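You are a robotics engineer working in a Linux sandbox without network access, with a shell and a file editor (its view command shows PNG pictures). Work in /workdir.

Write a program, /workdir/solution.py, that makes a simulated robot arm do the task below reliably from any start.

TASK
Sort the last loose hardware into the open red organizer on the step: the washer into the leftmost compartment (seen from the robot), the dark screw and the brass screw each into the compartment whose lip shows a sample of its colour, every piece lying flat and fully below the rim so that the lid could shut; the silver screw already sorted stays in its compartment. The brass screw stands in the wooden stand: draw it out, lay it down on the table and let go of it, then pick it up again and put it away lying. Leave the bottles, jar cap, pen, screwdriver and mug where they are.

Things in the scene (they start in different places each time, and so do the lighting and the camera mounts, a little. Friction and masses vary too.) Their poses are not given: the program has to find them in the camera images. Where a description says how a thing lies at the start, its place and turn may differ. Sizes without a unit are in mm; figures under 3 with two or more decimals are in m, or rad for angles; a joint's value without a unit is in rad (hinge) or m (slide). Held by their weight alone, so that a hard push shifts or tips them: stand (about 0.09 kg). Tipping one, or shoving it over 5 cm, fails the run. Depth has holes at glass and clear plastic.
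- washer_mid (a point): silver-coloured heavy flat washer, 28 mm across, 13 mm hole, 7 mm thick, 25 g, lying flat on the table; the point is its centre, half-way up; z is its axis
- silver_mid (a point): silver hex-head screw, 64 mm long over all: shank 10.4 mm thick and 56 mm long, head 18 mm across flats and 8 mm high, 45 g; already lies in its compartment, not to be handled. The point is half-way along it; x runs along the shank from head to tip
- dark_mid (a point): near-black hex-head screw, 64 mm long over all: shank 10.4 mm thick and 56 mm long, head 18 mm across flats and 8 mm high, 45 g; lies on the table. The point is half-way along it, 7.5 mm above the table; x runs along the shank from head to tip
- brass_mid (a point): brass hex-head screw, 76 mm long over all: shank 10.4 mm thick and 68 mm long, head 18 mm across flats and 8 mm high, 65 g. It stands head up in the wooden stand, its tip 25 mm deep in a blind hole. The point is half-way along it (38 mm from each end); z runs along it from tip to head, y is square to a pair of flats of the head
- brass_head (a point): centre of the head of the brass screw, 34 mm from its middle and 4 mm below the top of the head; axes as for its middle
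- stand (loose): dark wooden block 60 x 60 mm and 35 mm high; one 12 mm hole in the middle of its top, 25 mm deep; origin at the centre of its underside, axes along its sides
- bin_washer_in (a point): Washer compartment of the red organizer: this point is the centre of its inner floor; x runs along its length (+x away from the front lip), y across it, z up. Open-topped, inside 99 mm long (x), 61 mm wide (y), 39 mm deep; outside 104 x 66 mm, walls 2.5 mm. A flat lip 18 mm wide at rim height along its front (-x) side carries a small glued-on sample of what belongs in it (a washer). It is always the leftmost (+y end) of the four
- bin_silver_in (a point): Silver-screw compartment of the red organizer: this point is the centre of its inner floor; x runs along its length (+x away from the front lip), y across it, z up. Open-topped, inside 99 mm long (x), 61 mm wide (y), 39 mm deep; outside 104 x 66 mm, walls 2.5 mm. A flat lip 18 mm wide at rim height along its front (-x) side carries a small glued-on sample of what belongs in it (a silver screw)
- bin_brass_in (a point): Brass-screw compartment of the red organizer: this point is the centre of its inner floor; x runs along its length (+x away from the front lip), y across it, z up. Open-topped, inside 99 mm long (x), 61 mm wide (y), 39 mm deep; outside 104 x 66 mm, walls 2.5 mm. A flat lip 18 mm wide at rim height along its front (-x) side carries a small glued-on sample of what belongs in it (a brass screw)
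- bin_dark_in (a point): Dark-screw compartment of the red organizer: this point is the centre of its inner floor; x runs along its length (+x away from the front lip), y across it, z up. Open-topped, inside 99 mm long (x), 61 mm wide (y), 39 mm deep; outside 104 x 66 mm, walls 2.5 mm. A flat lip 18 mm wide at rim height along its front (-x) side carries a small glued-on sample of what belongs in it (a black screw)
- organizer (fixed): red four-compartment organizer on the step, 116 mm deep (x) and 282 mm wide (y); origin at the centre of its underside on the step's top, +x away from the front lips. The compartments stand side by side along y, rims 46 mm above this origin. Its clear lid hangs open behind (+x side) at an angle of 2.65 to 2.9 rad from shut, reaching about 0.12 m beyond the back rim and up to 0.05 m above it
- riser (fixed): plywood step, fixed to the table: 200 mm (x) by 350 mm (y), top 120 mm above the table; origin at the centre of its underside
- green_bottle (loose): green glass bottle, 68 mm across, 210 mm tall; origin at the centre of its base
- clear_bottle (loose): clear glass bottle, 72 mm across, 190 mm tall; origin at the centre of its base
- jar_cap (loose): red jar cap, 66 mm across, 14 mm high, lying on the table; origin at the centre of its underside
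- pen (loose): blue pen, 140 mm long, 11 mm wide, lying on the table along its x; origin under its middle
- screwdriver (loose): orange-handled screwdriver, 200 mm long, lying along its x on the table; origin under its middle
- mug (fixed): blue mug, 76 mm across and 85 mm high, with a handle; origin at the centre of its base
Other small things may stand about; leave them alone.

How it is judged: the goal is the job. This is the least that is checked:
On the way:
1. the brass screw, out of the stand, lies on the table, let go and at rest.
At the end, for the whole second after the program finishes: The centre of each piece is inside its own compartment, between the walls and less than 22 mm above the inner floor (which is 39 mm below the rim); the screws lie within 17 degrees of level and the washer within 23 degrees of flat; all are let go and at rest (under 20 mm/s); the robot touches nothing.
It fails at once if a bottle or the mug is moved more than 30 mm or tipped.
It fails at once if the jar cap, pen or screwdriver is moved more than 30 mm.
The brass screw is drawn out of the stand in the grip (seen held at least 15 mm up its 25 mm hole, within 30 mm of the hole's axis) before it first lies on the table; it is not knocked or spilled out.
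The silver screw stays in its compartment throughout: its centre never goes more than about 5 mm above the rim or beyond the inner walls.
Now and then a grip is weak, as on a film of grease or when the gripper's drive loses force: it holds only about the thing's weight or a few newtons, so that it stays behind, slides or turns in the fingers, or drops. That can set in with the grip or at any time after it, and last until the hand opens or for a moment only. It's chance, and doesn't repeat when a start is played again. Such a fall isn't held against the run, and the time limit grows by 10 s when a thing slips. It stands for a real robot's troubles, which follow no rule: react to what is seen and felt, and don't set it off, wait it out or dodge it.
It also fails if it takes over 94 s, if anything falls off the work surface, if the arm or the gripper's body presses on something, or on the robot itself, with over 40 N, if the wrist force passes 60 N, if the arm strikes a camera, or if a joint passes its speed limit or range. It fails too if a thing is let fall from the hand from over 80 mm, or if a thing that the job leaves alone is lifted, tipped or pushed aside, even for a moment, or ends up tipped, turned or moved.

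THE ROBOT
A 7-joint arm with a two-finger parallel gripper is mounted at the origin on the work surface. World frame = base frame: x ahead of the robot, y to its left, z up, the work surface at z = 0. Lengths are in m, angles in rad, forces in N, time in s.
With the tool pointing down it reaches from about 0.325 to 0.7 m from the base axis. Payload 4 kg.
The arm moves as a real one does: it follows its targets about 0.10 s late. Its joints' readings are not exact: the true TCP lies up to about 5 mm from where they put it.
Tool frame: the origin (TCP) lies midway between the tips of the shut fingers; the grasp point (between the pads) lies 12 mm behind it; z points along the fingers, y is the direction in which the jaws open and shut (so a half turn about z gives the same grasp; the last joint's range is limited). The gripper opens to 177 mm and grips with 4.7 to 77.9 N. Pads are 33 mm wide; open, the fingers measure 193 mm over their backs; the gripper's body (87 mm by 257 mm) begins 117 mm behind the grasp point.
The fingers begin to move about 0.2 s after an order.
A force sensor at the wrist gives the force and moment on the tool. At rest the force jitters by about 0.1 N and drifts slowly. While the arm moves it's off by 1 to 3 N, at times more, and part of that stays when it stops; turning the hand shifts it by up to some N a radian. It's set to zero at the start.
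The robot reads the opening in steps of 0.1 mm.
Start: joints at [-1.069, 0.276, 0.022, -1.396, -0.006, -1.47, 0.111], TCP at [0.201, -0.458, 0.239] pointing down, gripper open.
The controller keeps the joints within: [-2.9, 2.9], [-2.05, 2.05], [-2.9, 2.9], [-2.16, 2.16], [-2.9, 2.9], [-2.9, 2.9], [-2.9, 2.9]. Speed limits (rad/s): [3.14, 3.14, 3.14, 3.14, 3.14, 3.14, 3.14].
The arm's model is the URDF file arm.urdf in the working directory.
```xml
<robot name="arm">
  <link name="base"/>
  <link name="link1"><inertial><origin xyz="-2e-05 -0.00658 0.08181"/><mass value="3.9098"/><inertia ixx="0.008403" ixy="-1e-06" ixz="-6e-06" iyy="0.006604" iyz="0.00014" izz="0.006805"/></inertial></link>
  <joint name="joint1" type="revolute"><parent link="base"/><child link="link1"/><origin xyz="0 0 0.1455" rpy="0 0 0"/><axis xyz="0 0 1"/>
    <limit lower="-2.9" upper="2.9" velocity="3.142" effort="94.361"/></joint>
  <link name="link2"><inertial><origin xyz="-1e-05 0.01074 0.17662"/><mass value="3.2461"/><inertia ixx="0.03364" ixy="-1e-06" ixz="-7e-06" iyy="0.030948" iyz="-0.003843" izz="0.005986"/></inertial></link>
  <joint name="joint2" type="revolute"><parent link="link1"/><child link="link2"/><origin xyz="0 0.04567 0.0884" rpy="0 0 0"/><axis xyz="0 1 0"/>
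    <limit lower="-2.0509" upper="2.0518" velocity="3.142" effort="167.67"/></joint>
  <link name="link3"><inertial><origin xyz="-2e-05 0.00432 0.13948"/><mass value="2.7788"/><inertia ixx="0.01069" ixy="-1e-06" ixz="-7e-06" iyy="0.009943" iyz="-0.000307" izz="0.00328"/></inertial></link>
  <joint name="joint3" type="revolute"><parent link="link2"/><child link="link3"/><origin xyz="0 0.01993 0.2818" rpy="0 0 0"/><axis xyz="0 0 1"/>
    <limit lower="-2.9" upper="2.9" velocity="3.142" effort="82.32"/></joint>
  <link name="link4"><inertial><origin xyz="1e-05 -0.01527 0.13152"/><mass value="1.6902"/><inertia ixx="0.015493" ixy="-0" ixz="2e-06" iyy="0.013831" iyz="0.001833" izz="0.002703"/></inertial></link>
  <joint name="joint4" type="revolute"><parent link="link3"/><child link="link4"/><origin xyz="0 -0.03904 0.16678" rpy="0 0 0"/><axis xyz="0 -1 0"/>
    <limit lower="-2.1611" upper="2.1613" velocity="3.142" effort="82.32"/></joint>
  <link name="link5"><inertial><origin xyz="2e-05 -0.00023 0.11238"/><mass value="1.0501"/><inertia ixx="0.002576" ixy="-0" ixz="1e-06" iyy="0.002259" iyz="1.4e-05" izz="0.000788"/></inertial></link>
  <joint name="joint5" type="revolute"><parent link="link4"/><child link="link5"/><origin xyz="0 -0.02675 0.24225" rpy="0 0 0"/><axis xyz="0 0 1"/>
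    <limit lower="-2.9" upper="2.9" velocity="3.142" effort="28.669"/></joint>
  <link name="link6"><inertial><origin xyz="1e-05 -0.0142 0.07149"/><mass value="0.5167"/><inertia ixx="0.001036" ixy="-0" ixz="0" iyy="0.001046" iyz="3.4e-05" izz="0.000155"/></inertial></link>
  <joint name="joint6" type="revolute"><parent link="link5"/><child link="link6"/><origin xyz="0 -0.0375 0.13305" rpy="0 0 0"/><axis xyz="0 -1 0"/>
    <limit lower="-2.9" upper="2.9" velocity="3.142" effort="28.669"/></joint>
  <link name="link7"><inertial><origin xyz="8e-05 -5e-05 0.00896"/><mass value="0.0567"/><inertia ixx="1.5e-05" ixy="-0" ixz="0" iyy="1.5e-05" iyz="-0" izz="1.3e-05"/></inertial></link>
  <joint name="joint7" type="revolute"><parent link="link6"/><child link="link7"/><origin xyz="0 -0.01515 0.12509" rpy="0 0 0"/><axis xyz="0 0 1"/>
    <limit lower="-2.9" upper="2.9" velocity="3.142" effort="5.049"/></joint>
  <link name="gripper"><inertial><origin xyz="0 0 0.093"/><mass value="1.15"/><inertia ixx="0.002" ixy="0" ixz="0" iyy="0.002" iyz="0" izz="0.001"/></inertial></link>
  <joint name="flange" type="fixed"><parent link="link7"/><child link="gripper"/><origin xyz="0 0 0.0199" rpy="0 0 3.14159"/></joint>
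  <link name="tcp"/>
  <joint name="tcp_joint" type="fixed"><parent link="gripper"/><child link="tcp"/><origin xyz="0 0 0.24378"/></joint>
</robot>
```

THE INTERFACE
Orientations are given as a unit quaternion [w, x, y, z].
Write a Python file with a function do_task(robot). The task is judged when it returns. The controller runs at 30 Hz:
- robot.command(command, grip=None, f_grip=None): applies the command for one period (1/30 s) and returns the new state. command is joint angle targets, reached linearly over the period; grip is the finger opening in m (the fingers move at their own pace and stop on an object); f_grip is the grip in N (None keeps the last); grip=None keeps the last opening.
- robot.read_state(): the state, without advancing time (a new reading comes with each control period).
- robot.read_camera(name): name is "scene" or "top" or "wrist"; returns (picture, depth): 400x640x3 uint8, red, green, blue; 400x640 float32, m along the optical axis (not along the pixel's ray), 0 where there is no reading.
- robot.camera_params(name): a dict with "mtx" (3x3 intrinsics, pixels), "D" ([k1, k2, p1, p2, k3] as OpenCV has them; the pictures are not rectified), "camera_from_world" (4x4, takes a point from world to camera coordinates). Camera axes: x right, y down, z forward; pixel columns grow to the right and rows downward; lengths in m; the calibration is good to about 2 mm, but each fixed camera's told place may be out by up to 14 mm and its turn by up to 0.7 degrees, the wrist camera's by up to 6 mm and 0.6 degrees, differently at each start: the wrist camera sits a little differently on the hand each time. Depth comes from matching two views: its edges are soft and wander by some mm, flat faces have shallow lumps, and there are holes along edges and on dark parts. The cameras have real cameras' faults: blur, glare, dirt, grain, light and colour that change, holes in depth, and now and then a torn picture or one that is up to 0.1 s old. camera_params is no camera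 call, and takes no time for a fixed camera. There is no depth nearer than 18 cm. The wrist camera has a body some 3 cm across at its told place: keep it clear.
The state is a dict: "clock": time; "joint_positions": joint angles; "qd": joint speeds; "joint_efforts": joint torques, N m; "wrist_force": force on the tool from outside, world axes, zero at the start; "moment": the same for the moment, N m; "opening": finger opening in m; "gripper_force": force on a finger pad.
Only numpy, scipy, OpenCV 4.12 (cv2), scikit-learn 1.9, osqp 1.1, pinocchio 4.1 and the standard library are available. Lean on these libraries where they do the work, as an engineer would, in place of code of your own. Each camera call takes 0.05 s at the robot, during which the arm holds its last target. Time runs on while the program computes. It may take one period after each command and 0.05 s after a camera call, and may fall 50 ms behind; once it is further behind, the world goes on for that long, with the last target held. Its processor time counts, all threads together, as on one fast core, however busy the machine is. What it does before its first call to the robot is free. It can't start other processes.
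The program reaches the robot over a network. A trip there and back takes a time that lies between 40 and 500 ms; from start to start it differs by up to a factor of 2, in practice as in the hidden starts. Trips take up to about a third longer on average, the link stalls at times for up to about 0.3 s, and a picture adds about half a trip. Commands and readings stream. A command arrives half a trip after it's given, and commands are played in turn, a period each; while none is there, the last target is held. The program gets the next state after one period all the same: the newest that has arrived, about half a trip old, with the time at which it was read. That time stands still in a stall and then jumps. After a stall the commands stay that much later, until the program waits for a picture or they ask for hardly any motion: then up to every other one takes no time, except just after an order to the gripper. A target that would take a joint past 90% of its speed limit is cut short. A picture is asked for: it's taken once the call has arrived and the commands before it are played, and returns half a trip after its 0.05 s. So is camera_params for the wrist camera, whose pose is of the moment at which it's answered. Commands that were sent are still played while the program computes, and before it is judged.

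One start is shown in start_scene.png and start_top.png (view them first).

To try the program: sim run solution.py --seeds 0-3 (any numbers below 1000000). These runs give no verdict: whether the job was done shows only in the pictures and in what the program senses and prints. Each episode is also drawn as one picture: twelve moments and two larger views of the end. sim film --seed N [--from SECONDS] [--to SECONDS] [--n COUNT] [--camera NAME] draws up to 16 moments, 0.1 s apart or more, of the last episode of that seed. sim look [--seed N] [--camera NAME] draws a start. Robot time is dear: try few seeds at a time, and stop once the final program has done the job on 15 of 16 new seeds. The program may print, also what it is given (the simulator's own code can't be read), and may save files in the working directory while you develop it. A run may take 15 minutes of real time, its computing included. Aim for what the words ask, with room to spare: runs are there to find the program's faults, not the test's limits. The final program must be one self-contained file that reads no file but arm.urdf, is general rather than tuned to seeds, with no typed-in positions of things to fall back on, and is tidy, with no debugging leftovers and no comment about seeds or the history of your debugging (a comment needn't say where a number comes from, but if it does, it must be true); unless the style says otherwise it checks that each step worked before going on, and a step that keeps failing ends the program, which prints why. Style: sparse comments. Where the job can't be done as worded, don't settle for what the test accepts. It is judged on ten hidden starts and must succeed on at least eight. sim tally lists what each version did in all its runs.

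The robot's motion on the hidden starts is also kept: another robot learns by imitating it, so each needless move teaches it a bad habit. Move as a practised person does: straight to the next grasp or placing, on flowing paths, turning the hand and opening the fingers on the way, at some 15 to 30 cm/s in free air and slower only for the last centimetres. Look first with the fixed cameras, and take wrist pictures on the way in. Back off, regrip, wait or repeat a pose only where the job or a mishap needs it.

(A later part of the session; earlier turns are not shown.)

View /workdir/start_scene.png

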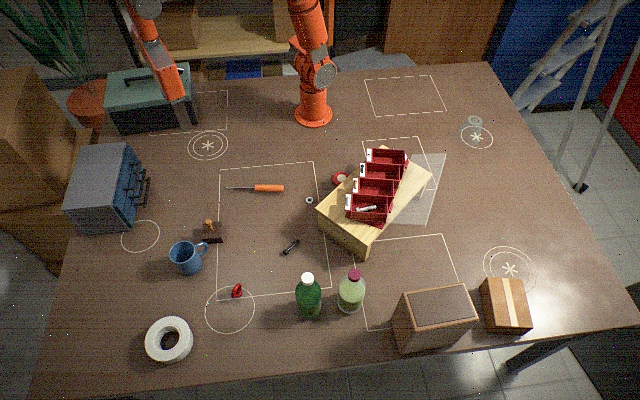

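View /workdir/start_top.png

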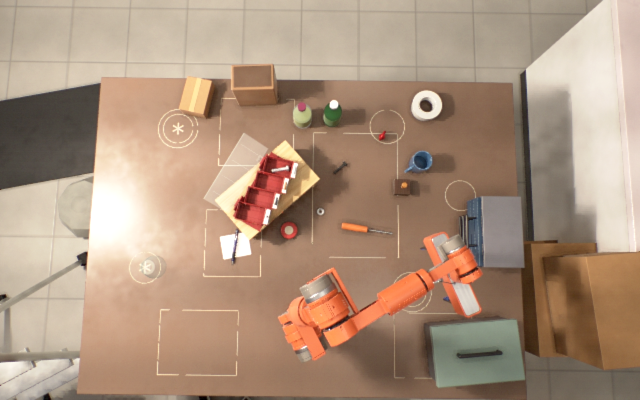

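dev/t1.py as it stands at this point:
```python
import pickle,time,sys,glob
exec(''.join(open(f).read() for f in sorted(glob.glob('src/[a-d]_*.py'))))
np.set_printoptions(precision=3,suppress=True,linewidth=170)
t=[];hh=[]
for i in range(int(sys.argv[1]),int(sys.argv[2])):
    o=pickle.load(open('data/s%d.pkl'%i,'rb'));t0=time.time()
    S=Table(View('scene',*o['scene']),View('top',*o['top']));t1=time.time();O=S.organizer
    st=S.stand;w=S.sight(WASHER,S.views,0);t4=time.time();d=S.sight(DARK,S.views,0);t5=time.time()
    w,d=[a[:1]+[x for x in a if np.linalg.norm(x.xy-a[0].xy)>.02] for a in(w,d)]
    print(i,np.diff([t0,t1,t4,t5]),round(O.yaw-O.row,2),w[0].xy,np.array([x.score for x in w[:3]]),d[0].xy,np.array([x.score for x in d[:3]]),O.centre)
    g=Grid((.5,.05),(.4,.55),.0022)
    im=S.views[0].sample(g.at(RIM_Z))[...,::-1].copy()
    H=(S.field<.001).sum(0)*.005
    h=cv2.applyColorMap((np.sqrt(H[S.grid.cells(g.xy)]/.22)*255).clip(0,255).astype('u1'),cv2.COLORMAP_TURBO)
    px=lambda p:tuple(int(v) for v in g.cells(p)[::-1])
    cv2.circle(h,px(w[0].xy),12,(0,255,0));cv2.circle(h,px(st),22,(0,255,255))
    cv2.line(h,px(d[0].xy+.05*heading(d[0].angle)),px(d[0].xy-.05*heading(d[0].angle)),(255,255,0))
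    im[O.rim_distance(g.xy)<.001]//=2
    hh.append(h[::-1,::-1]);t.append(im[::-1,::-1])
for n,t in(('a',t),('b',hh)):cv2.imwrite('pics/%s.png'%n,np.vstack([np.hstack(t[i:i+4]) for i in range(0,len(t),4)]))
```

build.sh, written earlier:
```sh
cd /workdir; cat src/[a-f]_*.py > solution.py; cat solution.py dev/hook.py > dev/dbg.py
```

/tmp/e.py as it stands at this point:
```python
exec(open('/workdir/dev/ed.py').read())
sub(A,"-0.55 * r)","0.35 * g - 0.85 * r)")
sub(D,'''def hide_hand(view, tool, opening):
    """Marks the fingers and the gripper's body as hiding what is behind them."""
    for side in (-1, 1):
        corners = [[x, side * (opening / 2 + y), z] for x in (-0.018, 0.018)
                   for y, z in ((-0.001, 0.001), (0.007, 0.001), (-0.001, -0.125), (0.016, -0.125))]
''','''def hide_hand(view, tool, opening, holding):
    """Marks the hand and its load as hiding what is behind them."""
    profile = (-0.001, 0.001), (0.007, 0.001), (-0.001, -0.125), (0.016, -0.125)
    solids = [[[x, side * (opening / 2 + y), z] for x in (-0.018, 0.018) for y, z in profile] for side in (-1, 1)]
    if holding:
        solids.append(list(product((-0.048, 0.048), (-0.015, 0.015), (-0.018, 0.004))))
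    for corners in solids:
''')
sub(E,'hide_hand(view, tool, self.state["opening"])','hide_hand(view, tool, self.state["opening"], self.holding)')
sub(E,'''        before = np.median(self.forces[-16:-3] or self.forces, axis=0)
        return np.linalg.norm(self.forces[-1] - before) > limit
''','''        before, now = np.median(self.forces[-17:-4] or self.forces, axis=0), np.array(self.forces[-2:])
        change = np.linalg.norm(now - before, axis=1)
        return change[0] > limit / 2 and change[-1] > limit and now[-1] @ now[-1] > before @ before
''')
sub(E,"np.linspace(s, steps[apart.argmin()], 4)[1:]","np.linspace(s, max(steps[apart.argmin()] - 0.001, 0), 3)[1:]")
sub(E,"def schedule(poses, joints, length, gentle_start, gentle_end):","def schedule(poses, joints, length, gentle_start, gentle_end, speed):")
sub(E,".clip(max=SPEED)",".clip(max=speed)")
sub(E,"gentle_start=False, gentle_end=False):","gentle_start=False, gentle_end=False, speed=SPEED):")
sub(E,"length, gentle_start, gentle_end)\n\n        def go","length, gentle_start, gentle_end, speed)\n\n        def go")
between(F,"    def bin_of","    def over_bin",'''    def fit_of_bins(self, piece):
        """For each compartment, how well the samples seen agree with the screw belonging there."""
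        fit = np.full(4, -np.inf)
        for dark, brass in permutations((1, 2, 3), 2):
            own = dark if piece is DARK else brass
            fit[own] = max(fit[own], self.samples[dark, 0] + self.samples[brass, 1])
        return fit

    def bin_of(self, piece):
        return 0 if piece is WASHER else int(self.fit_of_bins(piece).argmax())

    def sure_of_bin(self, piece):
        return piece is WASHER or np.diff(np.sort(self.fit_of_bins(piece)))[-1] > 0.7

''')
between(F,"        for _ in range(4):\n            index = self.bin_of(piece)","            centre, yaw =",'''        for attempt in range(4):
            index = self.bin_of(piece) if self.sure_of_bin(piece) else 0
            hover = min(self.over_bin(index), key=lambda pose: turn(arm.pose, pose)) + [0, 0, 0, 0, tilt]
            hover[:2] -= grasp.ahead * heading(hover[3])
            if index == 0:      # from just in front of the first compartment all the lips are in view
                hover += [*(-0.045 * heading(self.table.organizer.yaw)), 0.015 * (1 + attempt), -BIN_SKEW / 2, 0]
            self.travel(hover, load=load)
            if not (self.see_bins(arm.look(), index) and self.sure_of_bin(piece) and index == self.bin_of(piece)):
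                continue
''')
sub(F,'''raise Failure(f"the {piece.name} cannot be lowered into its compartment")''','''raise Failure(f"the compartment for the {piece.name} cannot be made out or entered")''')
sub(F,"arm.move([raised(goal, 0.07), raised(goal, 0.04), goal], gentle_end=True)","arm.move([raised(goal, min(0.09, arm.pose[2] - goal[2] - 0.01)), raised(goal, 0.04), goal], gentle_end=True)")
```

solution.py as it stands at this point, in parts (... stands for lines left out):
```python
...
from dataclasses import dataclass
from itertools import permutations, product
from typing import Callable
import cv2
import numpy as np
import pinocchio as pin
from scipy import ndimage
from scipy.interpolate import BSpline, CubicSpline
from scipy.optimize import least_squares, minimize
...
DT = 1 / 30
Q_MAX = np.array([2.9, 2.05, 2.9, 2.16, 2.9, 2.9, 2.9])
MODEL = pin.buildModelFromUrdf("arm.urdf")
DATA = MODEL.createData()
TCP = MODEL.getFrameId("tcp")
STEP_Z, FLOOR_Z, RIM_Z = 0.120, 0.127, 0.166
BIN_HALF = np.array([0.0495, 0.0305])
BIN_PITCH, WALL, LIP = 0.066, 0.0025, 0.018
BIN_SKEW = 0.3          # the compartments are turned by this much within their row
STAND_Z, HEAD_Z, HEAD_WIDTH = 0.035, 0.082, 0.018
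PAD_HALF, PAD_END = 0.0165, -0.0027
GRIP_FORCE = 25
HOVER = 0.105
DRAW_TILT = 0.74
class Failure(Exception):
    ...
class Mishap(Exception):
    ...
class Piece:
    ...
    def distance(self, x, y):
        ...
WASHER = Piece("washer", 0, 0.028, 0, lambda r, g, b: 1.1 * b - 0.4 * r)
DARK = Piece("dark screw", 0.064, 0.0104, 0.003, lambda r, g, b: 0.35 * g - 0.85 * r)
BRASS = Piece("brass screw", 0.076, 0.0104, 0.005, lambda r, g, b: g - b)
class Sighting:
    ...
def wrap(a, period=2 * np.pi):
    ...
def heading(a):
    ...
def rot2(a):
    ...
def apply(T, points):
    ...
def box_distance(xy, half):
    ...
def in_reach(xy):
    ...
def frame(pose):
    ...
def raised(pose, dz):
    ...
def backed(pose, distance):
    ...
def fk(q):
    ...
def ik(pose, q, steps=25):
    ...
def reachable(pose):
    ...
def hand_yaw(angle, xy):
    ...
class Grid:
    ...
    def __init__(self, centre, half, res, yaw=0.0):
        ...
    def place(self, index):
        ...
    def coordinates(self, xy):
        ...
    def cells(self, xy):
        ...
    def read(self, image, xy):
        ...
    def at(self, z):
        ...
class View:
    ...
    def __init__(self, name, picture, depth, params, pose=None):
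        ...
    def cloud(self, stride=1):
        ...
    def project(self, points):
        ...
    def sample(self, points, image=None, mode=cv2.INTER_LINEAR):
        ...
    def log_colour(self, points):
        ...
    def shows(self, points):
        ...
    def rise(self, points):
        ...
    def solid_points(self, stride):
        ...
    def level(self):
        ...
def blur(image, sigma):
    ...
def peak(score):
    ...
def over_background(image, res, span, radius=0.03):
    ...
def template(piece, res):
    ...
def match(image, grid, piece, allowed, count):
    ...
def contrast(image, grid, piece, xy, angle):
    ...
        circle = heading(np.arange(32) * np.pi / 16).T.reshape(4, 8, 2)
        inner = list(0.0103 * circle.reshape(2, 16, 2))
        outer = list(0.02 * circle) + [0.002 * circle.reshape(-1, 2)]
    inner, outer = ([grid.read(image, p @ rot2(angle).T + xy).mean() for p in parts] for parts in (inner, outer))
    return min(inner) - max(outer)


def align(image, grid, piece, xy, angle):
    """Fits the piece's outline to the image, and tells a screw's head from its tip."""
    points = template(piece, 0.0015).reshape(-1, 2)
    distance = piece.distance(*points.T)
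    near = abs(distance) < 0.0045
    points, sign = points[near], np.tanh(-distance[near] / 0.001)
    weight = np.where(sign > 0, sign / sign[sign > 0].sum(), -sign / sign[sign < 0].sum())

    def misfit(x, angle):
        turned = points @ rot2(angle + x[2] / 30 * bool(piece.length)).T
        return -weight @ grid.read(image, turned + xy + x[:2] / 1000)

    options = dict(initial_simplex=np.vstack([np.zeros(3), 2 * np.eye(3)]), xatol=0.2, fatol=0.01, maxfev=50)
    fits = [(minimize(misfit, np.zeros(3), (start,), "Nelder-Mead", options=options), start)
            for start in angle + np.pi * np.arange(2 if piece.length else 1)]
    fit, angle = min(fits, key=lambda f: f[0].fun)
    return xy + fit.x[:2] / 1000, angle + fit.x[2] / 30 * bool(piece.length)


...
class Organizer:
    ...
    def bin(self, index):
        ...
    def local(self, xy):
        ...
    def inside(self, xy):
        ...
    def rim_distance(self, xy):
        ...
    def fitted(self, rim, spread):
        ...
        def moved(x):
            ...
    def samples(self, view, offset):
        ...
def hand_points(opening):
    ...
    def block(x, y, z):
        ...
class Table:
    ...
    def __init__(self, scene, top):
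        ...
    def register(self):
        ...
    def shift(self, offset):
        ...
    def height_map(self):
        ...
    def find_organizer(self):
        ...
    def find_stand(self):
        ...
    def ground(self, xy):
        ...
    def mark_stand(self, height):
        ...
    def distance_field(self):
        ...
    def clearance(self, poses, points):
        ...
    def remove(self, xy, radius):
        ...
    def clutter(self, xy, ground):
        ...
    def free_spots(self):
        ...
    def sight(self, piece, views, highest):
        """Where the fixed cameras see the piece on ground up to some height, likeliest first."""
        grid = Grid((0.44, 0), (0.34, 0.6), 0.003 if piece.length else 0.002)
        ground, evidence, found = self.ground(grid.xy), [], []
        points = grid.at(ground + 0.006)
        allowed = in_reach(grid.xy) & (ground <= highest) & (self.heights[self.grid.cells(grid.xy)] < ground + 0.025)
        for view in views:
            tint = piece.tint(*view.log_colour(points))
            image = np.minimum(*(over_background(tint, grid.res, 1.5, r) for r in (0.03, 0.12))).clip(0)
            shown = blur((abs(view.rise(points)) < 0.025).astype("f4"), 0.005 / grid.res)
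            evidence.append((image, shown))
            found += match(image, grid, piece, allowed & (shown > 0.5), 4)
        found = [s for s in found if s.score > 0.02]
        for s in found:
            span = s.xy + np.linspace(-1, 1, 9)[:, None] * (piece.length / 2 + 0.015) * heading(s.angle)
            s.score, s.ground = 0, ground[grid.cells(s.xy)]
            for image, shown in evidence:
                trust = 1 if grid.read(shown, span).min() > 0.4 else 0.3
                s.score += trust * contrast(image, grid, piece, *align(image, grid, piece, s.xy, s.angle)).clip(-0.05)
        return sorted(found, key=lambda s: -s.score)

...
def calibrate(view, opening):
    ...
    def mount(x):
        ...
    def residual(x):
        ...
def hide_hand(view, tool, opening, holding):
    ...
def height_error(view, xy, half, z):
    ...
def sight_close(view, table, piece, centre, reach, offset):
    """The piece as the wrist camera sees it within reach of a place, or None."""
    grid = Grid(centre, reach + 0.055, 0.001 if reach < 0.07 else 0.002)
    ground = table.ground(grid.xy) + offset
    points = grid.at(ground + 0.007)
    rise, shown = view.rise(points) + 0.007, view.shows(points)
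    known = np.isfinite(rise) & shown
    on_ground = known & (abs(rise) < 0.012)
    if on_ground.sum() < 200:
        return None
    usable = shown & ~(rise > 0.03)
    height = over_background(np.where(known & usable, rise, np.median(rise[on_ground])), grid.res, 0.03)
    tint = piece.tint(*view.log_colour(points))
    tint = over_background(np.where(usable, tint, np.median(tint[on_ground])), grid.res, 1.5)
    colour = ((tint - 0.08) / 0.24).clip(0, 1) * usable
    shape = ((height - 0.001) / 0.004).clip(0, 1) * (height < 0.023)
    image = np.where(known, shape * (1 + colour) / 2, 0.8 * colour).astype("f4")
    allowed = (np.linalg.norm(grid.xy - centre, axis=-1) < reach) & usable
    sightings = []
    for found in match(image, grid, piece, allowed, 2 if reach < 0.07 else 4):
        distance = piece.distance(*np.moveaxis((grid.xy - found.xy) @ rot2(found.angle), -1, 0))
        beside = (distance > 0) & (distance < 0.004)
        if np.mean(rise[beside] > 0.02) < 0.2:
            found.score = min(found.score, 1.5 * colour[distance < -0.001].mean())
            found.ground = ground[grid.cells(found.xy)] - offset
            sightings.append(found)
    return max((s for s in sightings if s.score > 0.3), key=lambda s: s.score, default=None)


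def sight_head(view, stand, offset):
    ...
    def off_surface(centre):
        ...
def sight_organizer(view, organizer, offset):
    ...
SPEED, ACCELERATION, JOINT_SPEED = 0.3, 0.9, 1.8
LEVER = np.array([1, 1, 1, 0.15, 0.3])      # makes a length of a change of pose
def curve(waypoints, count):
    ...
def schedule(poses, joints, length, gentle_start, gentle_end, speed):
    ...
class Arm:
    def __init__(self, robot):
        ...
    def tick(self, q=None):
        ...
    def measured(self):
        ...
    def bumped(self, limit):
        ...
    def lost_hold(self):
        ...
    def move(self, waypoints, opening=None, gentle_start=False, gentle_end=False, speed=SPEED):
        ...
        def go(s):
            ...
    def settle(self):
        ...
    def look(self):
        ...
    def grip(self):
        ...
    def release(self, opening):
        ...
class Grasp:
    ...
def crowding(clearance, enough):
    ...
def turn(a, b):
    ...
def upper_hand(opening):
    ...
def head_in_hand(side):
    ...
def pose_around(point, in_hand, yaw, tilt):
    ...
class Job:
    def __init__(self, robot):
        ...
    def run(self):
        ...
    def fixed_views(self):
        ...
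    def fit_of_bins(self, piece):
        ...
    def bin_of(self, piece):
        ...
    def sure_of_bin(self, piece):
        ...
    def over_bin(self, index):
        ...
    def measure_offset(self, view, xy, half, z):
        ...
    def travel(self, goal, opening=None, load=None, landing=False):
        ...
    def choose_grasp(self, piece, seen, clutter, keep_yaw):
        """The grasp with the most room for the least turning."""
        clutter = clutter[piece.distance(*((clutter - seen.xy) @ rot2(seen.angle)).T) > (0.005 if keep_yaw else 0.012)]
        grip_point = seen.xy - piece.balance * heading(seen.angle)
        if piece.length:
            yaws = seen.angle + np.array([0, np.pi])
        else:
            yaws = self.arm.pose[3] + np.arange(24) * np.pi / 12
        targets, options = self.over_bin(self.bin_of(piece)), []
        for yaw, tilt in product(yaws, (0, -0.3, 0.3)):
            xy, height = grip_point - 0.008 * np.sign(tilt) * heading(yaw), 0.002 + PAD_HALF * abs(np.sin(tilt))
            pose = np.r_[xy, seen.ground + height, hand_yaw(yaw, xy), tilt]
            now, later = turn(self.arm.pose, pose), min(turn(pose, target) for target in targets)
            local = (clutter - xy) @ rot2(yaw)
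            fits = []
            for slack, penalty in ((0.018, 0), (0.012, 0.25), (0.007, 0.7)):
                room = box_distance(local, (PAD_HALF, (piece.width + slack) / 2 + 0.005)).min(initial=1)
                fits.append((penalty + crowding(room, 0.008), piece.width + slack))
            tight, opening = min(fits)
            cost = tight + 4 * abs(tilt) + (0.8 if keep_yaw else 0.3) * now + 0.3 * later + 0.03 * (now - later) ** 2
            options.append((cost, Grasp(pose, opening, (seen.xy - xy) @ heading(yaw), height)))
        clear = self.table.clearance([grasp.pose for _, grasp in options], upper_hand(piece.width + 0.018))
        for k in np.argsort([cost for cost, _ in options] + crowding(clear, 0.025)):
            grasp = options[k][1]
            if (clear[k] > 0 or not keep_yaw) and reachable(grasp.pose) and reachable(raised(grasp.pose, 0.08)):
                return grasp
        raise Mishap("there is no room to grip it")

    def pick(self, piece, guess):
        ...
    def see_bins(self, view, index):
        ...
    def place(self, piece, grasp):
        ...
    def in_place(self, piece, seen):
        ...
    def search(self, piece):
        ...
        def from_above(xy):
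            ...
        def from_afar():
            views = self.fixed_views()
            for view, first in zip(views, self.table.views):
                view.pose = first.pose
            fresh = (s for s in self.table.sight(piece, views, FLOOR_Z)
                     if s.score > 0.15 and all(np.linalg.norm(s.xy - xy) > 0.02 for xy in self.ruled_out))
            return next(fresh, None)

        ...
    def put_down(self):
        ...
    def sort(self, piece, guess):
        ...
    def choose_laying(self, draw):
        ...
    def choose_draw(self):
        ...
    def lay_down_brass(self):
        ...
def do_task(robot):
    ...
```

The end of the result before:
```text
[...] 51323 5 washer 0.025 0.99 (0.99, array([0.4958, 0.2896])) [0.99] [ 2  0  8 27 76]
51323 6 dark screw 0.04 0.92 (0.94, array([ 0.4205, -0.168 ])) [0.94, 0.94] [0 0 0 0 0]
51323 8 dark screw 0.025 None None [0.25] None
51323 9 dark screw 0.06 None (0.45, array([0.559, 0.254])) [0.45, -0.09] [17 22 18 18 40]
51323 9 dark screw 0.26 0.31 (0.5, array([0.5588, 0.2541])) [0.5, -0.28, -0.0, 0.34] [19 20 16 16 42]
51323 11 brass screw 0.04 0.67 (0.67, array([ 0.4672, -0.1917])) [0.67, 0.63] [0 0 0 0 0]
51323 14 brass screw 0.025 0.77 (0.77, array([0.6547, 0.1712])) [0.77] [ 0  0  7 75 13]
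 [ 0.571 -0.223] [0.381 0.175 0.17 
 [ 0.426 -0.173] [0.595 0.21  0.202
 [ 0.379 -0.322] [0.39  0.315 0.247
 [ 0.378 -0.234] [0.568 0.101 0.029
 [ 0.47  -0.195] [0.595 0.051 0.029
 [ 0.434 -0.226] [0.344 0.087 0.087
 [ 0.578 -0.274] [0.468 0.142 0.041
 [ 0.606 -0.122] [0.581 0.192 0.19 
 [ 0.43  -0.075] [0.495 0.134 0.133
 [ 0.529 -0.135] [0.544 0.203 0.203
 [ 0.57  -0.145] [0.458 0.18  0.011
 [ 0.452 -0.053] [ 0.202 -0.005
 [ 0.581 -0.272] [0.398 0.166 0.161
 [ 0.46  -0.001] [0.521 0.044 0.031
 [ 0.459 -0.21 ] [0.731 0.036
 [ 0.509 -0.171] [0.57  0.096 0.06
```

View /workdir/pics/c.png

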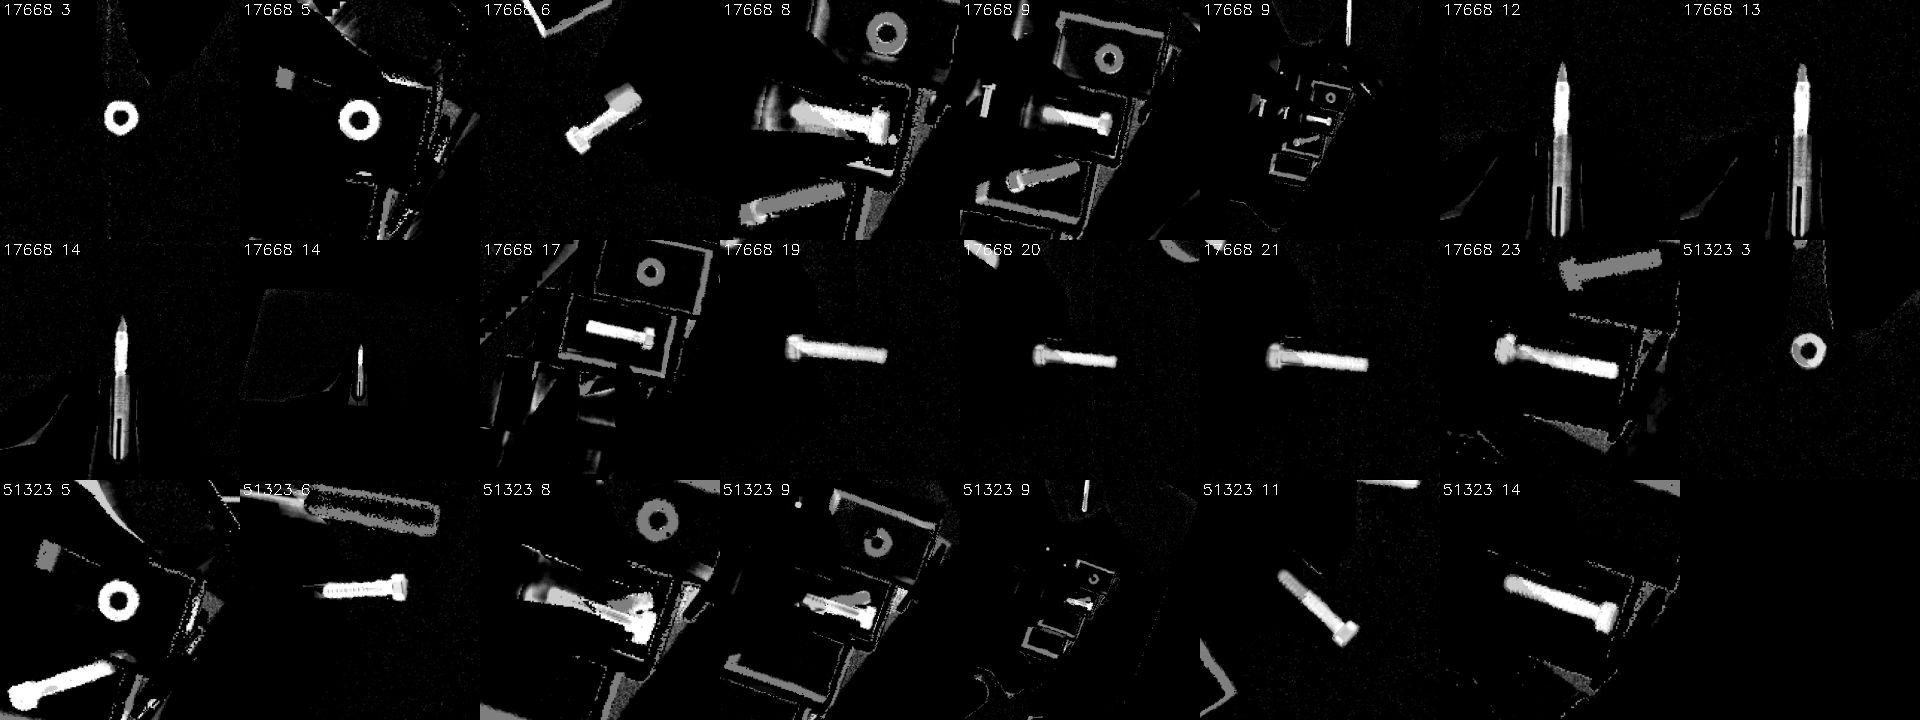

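```bash
cd /workdir; cat > /tmp/e.py <<'E'
exec(open('/workdir/dev/ed.py').read())
sub(B,"def align(",'''def blueness(view, piece, xy, angle, z):
    """How blue the line through a screw gets; the pen's dark grip would pass for one otherwise."""
    if not piece.length:
        return 0
    points = Grid(xy, (piece.length / 2 + 0.02, 0.02), 0.002, angle).at(z)
    _, green, blue = view.log_colour(points)
    excess = (blue - green - np.median(blue - green)) * view.shows(points)
    return max(np.percentile(ndimage.uniform_filter1d(excess[:, 9:12].mean(1), 7), 90) - 0.16, 0)


def align(''')
sub(C,"evidence.append((image, shown))","evidence.append((view, image, shown))")
between(C,"            for image, shown in evidence","        return sorted(found",'''            for view, image, shown in evidence:
                trust = 1 if grid.read(shown, span).min() > 0.4 else 0.3
                xy, angle = align(image, grid, piece, s.xy, s.angle)
                s.score += trust * contrast(image, grid, piece, xy, angle).clip(-0.05)
                s.score -= blueness(view, piece, xy, angle, s.ground + 0.006)
''')
between(D,"    tint = piece.tint(","    shape =",'''    red, green, blue = view.log_colour(points)
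    tint, unred = (over_background(np.where(usable, c, np.median(c[on_ground])), grid.res, 1.5)
                   for c in (piece.tint(red, green, blue), green - red))
    colour = ((tint - 0.08) / 0.24).clip(0, 1) * usable
    colour *= np.where(abs(ground - offset - FLOOR_Z) < 0.001, ((unred - 0.15) / 0.3).clip(0, 1), 1)
''')
sub(D,'''            found.score = min(found.score, 1.5 * colour[distance < -0.001].mean())
            found.ground = ground[grid.cells(found.xy)] - offset
''','''            found.ground = table.ground(found.xy[None])[0]
            found.score = min(found.score, 1.5 * colour[distance < -0.001].mean())
            found.score -= blueness(view, piece, found.xy, found.angle, found.ground + offset + 0.007)
''')
sub(F,"                room = box_distance(local, (PAD_HALF, (piece.width + slack) / 2 + 0.005)).min(initial=1)\n",
"                gaps = box_distance(local, (PAD_HALF, (piece.width + slack) / 2 + 0.005))\n                room = np.sort(np.r_[gaps, 1, 1, 1])[2]\n")
sub(F,'''            fresh = (s for s in self.table.sight(piece, views, FLOOR_Z)
                     if s.score > 0.15 and all(np.linalg.norm(s.xy - xy) > 0.02 for xy in self.ruled_out))
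''','''            fresh = (s for s in self.table.sight(piece, views, FLOOR_Z)
                     if s.score > 0.12 and all(np.linalg.norm(s.xy - xy) > 0.02 for xy in self.ruled_out))
''')
E
python /tmp/e.py; sh dev/build.sh;export OMP_NUM_THREADS=1; python dev/replay.py 17668 51323 | grep -v washer; python dev/t1.py 0 16 | cut -d']' -f4-5
```

```text
17668 6 dark screw 0.04 0.65 (0.72, array([ 0.5721, -0.2177])) [0.68, 0.72] [0 0 0 0 0]
17668 8 dark screw 0.025 None (0.56, array([0.4436, 0.3155])) [0.56] [ 0  3 50 28 11]
17668 9 dark screw 0.06 None (0.6, array([0.4433, 0.3153])) [0.6, 0.48] [0 0 0 0 8]
17668 9 dark screw 0.26 None None [-0.25, 0.28, 0.46, 0.04] None
17668 12 dark screw 0.04 None None [-0.07, 0.17] None
17668 13 dark screw 0.04 None None [-0.06, -0.1] None
17668 14 dark screw 0.06 None None [0.13, 0.08] None
17668 14 dark screw 0.26 None None [0.2, 0.13, -0.21, 0.19] None
17668 17 dark screw 0.06 0.4 (0.6, array([0.4465, 0.3183])) [0.59, 0.6] [4 0 0 0 4]
17668 19 brass screw 0.04 0.86 (0.86, array([ 0.4863, -0.0435])) [0.85, 0.86] [0 1 0 0 0]
17668 20 brass screw 0.06 0.77 (0.77, array([ 0.4859, -0.045 ])) [0.75, 0.77] [0 0 0 0 1]
17668 21 brass screw 0.04 0.77 (0.77, array([ 0.4858, -0.046 ])) [0.77, 0.76] [0 0 0 0 0]
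17668 23 brass screw 0.025 0.65 None [0.23] None
51323 6 dark screw 0.04 0.92 (0.94, array([ 0.4205, -0.168 ])) [0.94, 0.94] [0 0 0 0 0]
51323 8 dark screw 0.025 None (0.43, array([0.5583, 0.2556])) [0.43] [40 42 24 20 99]
51323 9 dark screw 0.06 None (0.48, array([0.5586, 0.254 ])) [0.48, -0.11] [18 19 17 15 41]
51323 9 dark screw 0.26 0.31 None [-0.28, -0.0, 0.04, 0.34] None
51323 11 brass screw 0.04 0.67 (0.67, array([ 0.4672, -0.1917])) [0.67, 0.63] [0 0 0 0 0]
51323 14 brass screw 0.025 0.77 None [0.22] None
 [ 0.571 -0.223] [ 0.381  0.161 -0.097
 [ 0.426 -0.173] [ 0.583 -0.44  -0.443
 [ 0.379 -0.322] [ 0.39   0.036 -0.521
 [ 0.378 -0.234] [ 0.568  0.101 -0.615
 [ 0.47  -0.195] [ 0.595 -0.142 -0.328
 [ 0.434 -0.226] [ 0.344  0.025 -0.875
 [ 0.578 -0.274] [ 0.468  0.142 -0.412
 [ 0.606 -0.122] [0.581 0.15  0.042
 [ 0.43  -0.075] [ 0.495  0.111 -0.011
 [ 0.529 -0.135] [0.544 0.122 0.117
 [ 0.57  -0.145] [ 0.458 -0.076 -0.443
 [ 0.452 -0.053] [ 0.202 -0.005
 [ 0.581 -0.272] [ 0.398 -0.339 -0.345
 [ 0.462 -0.002] [ 0.519  0.031 -0.807
 [ 0.459 -0.21 ] [ 0.731 -0.774
 [ 0.509 -0.171] [0.57  0.096 0.06
```

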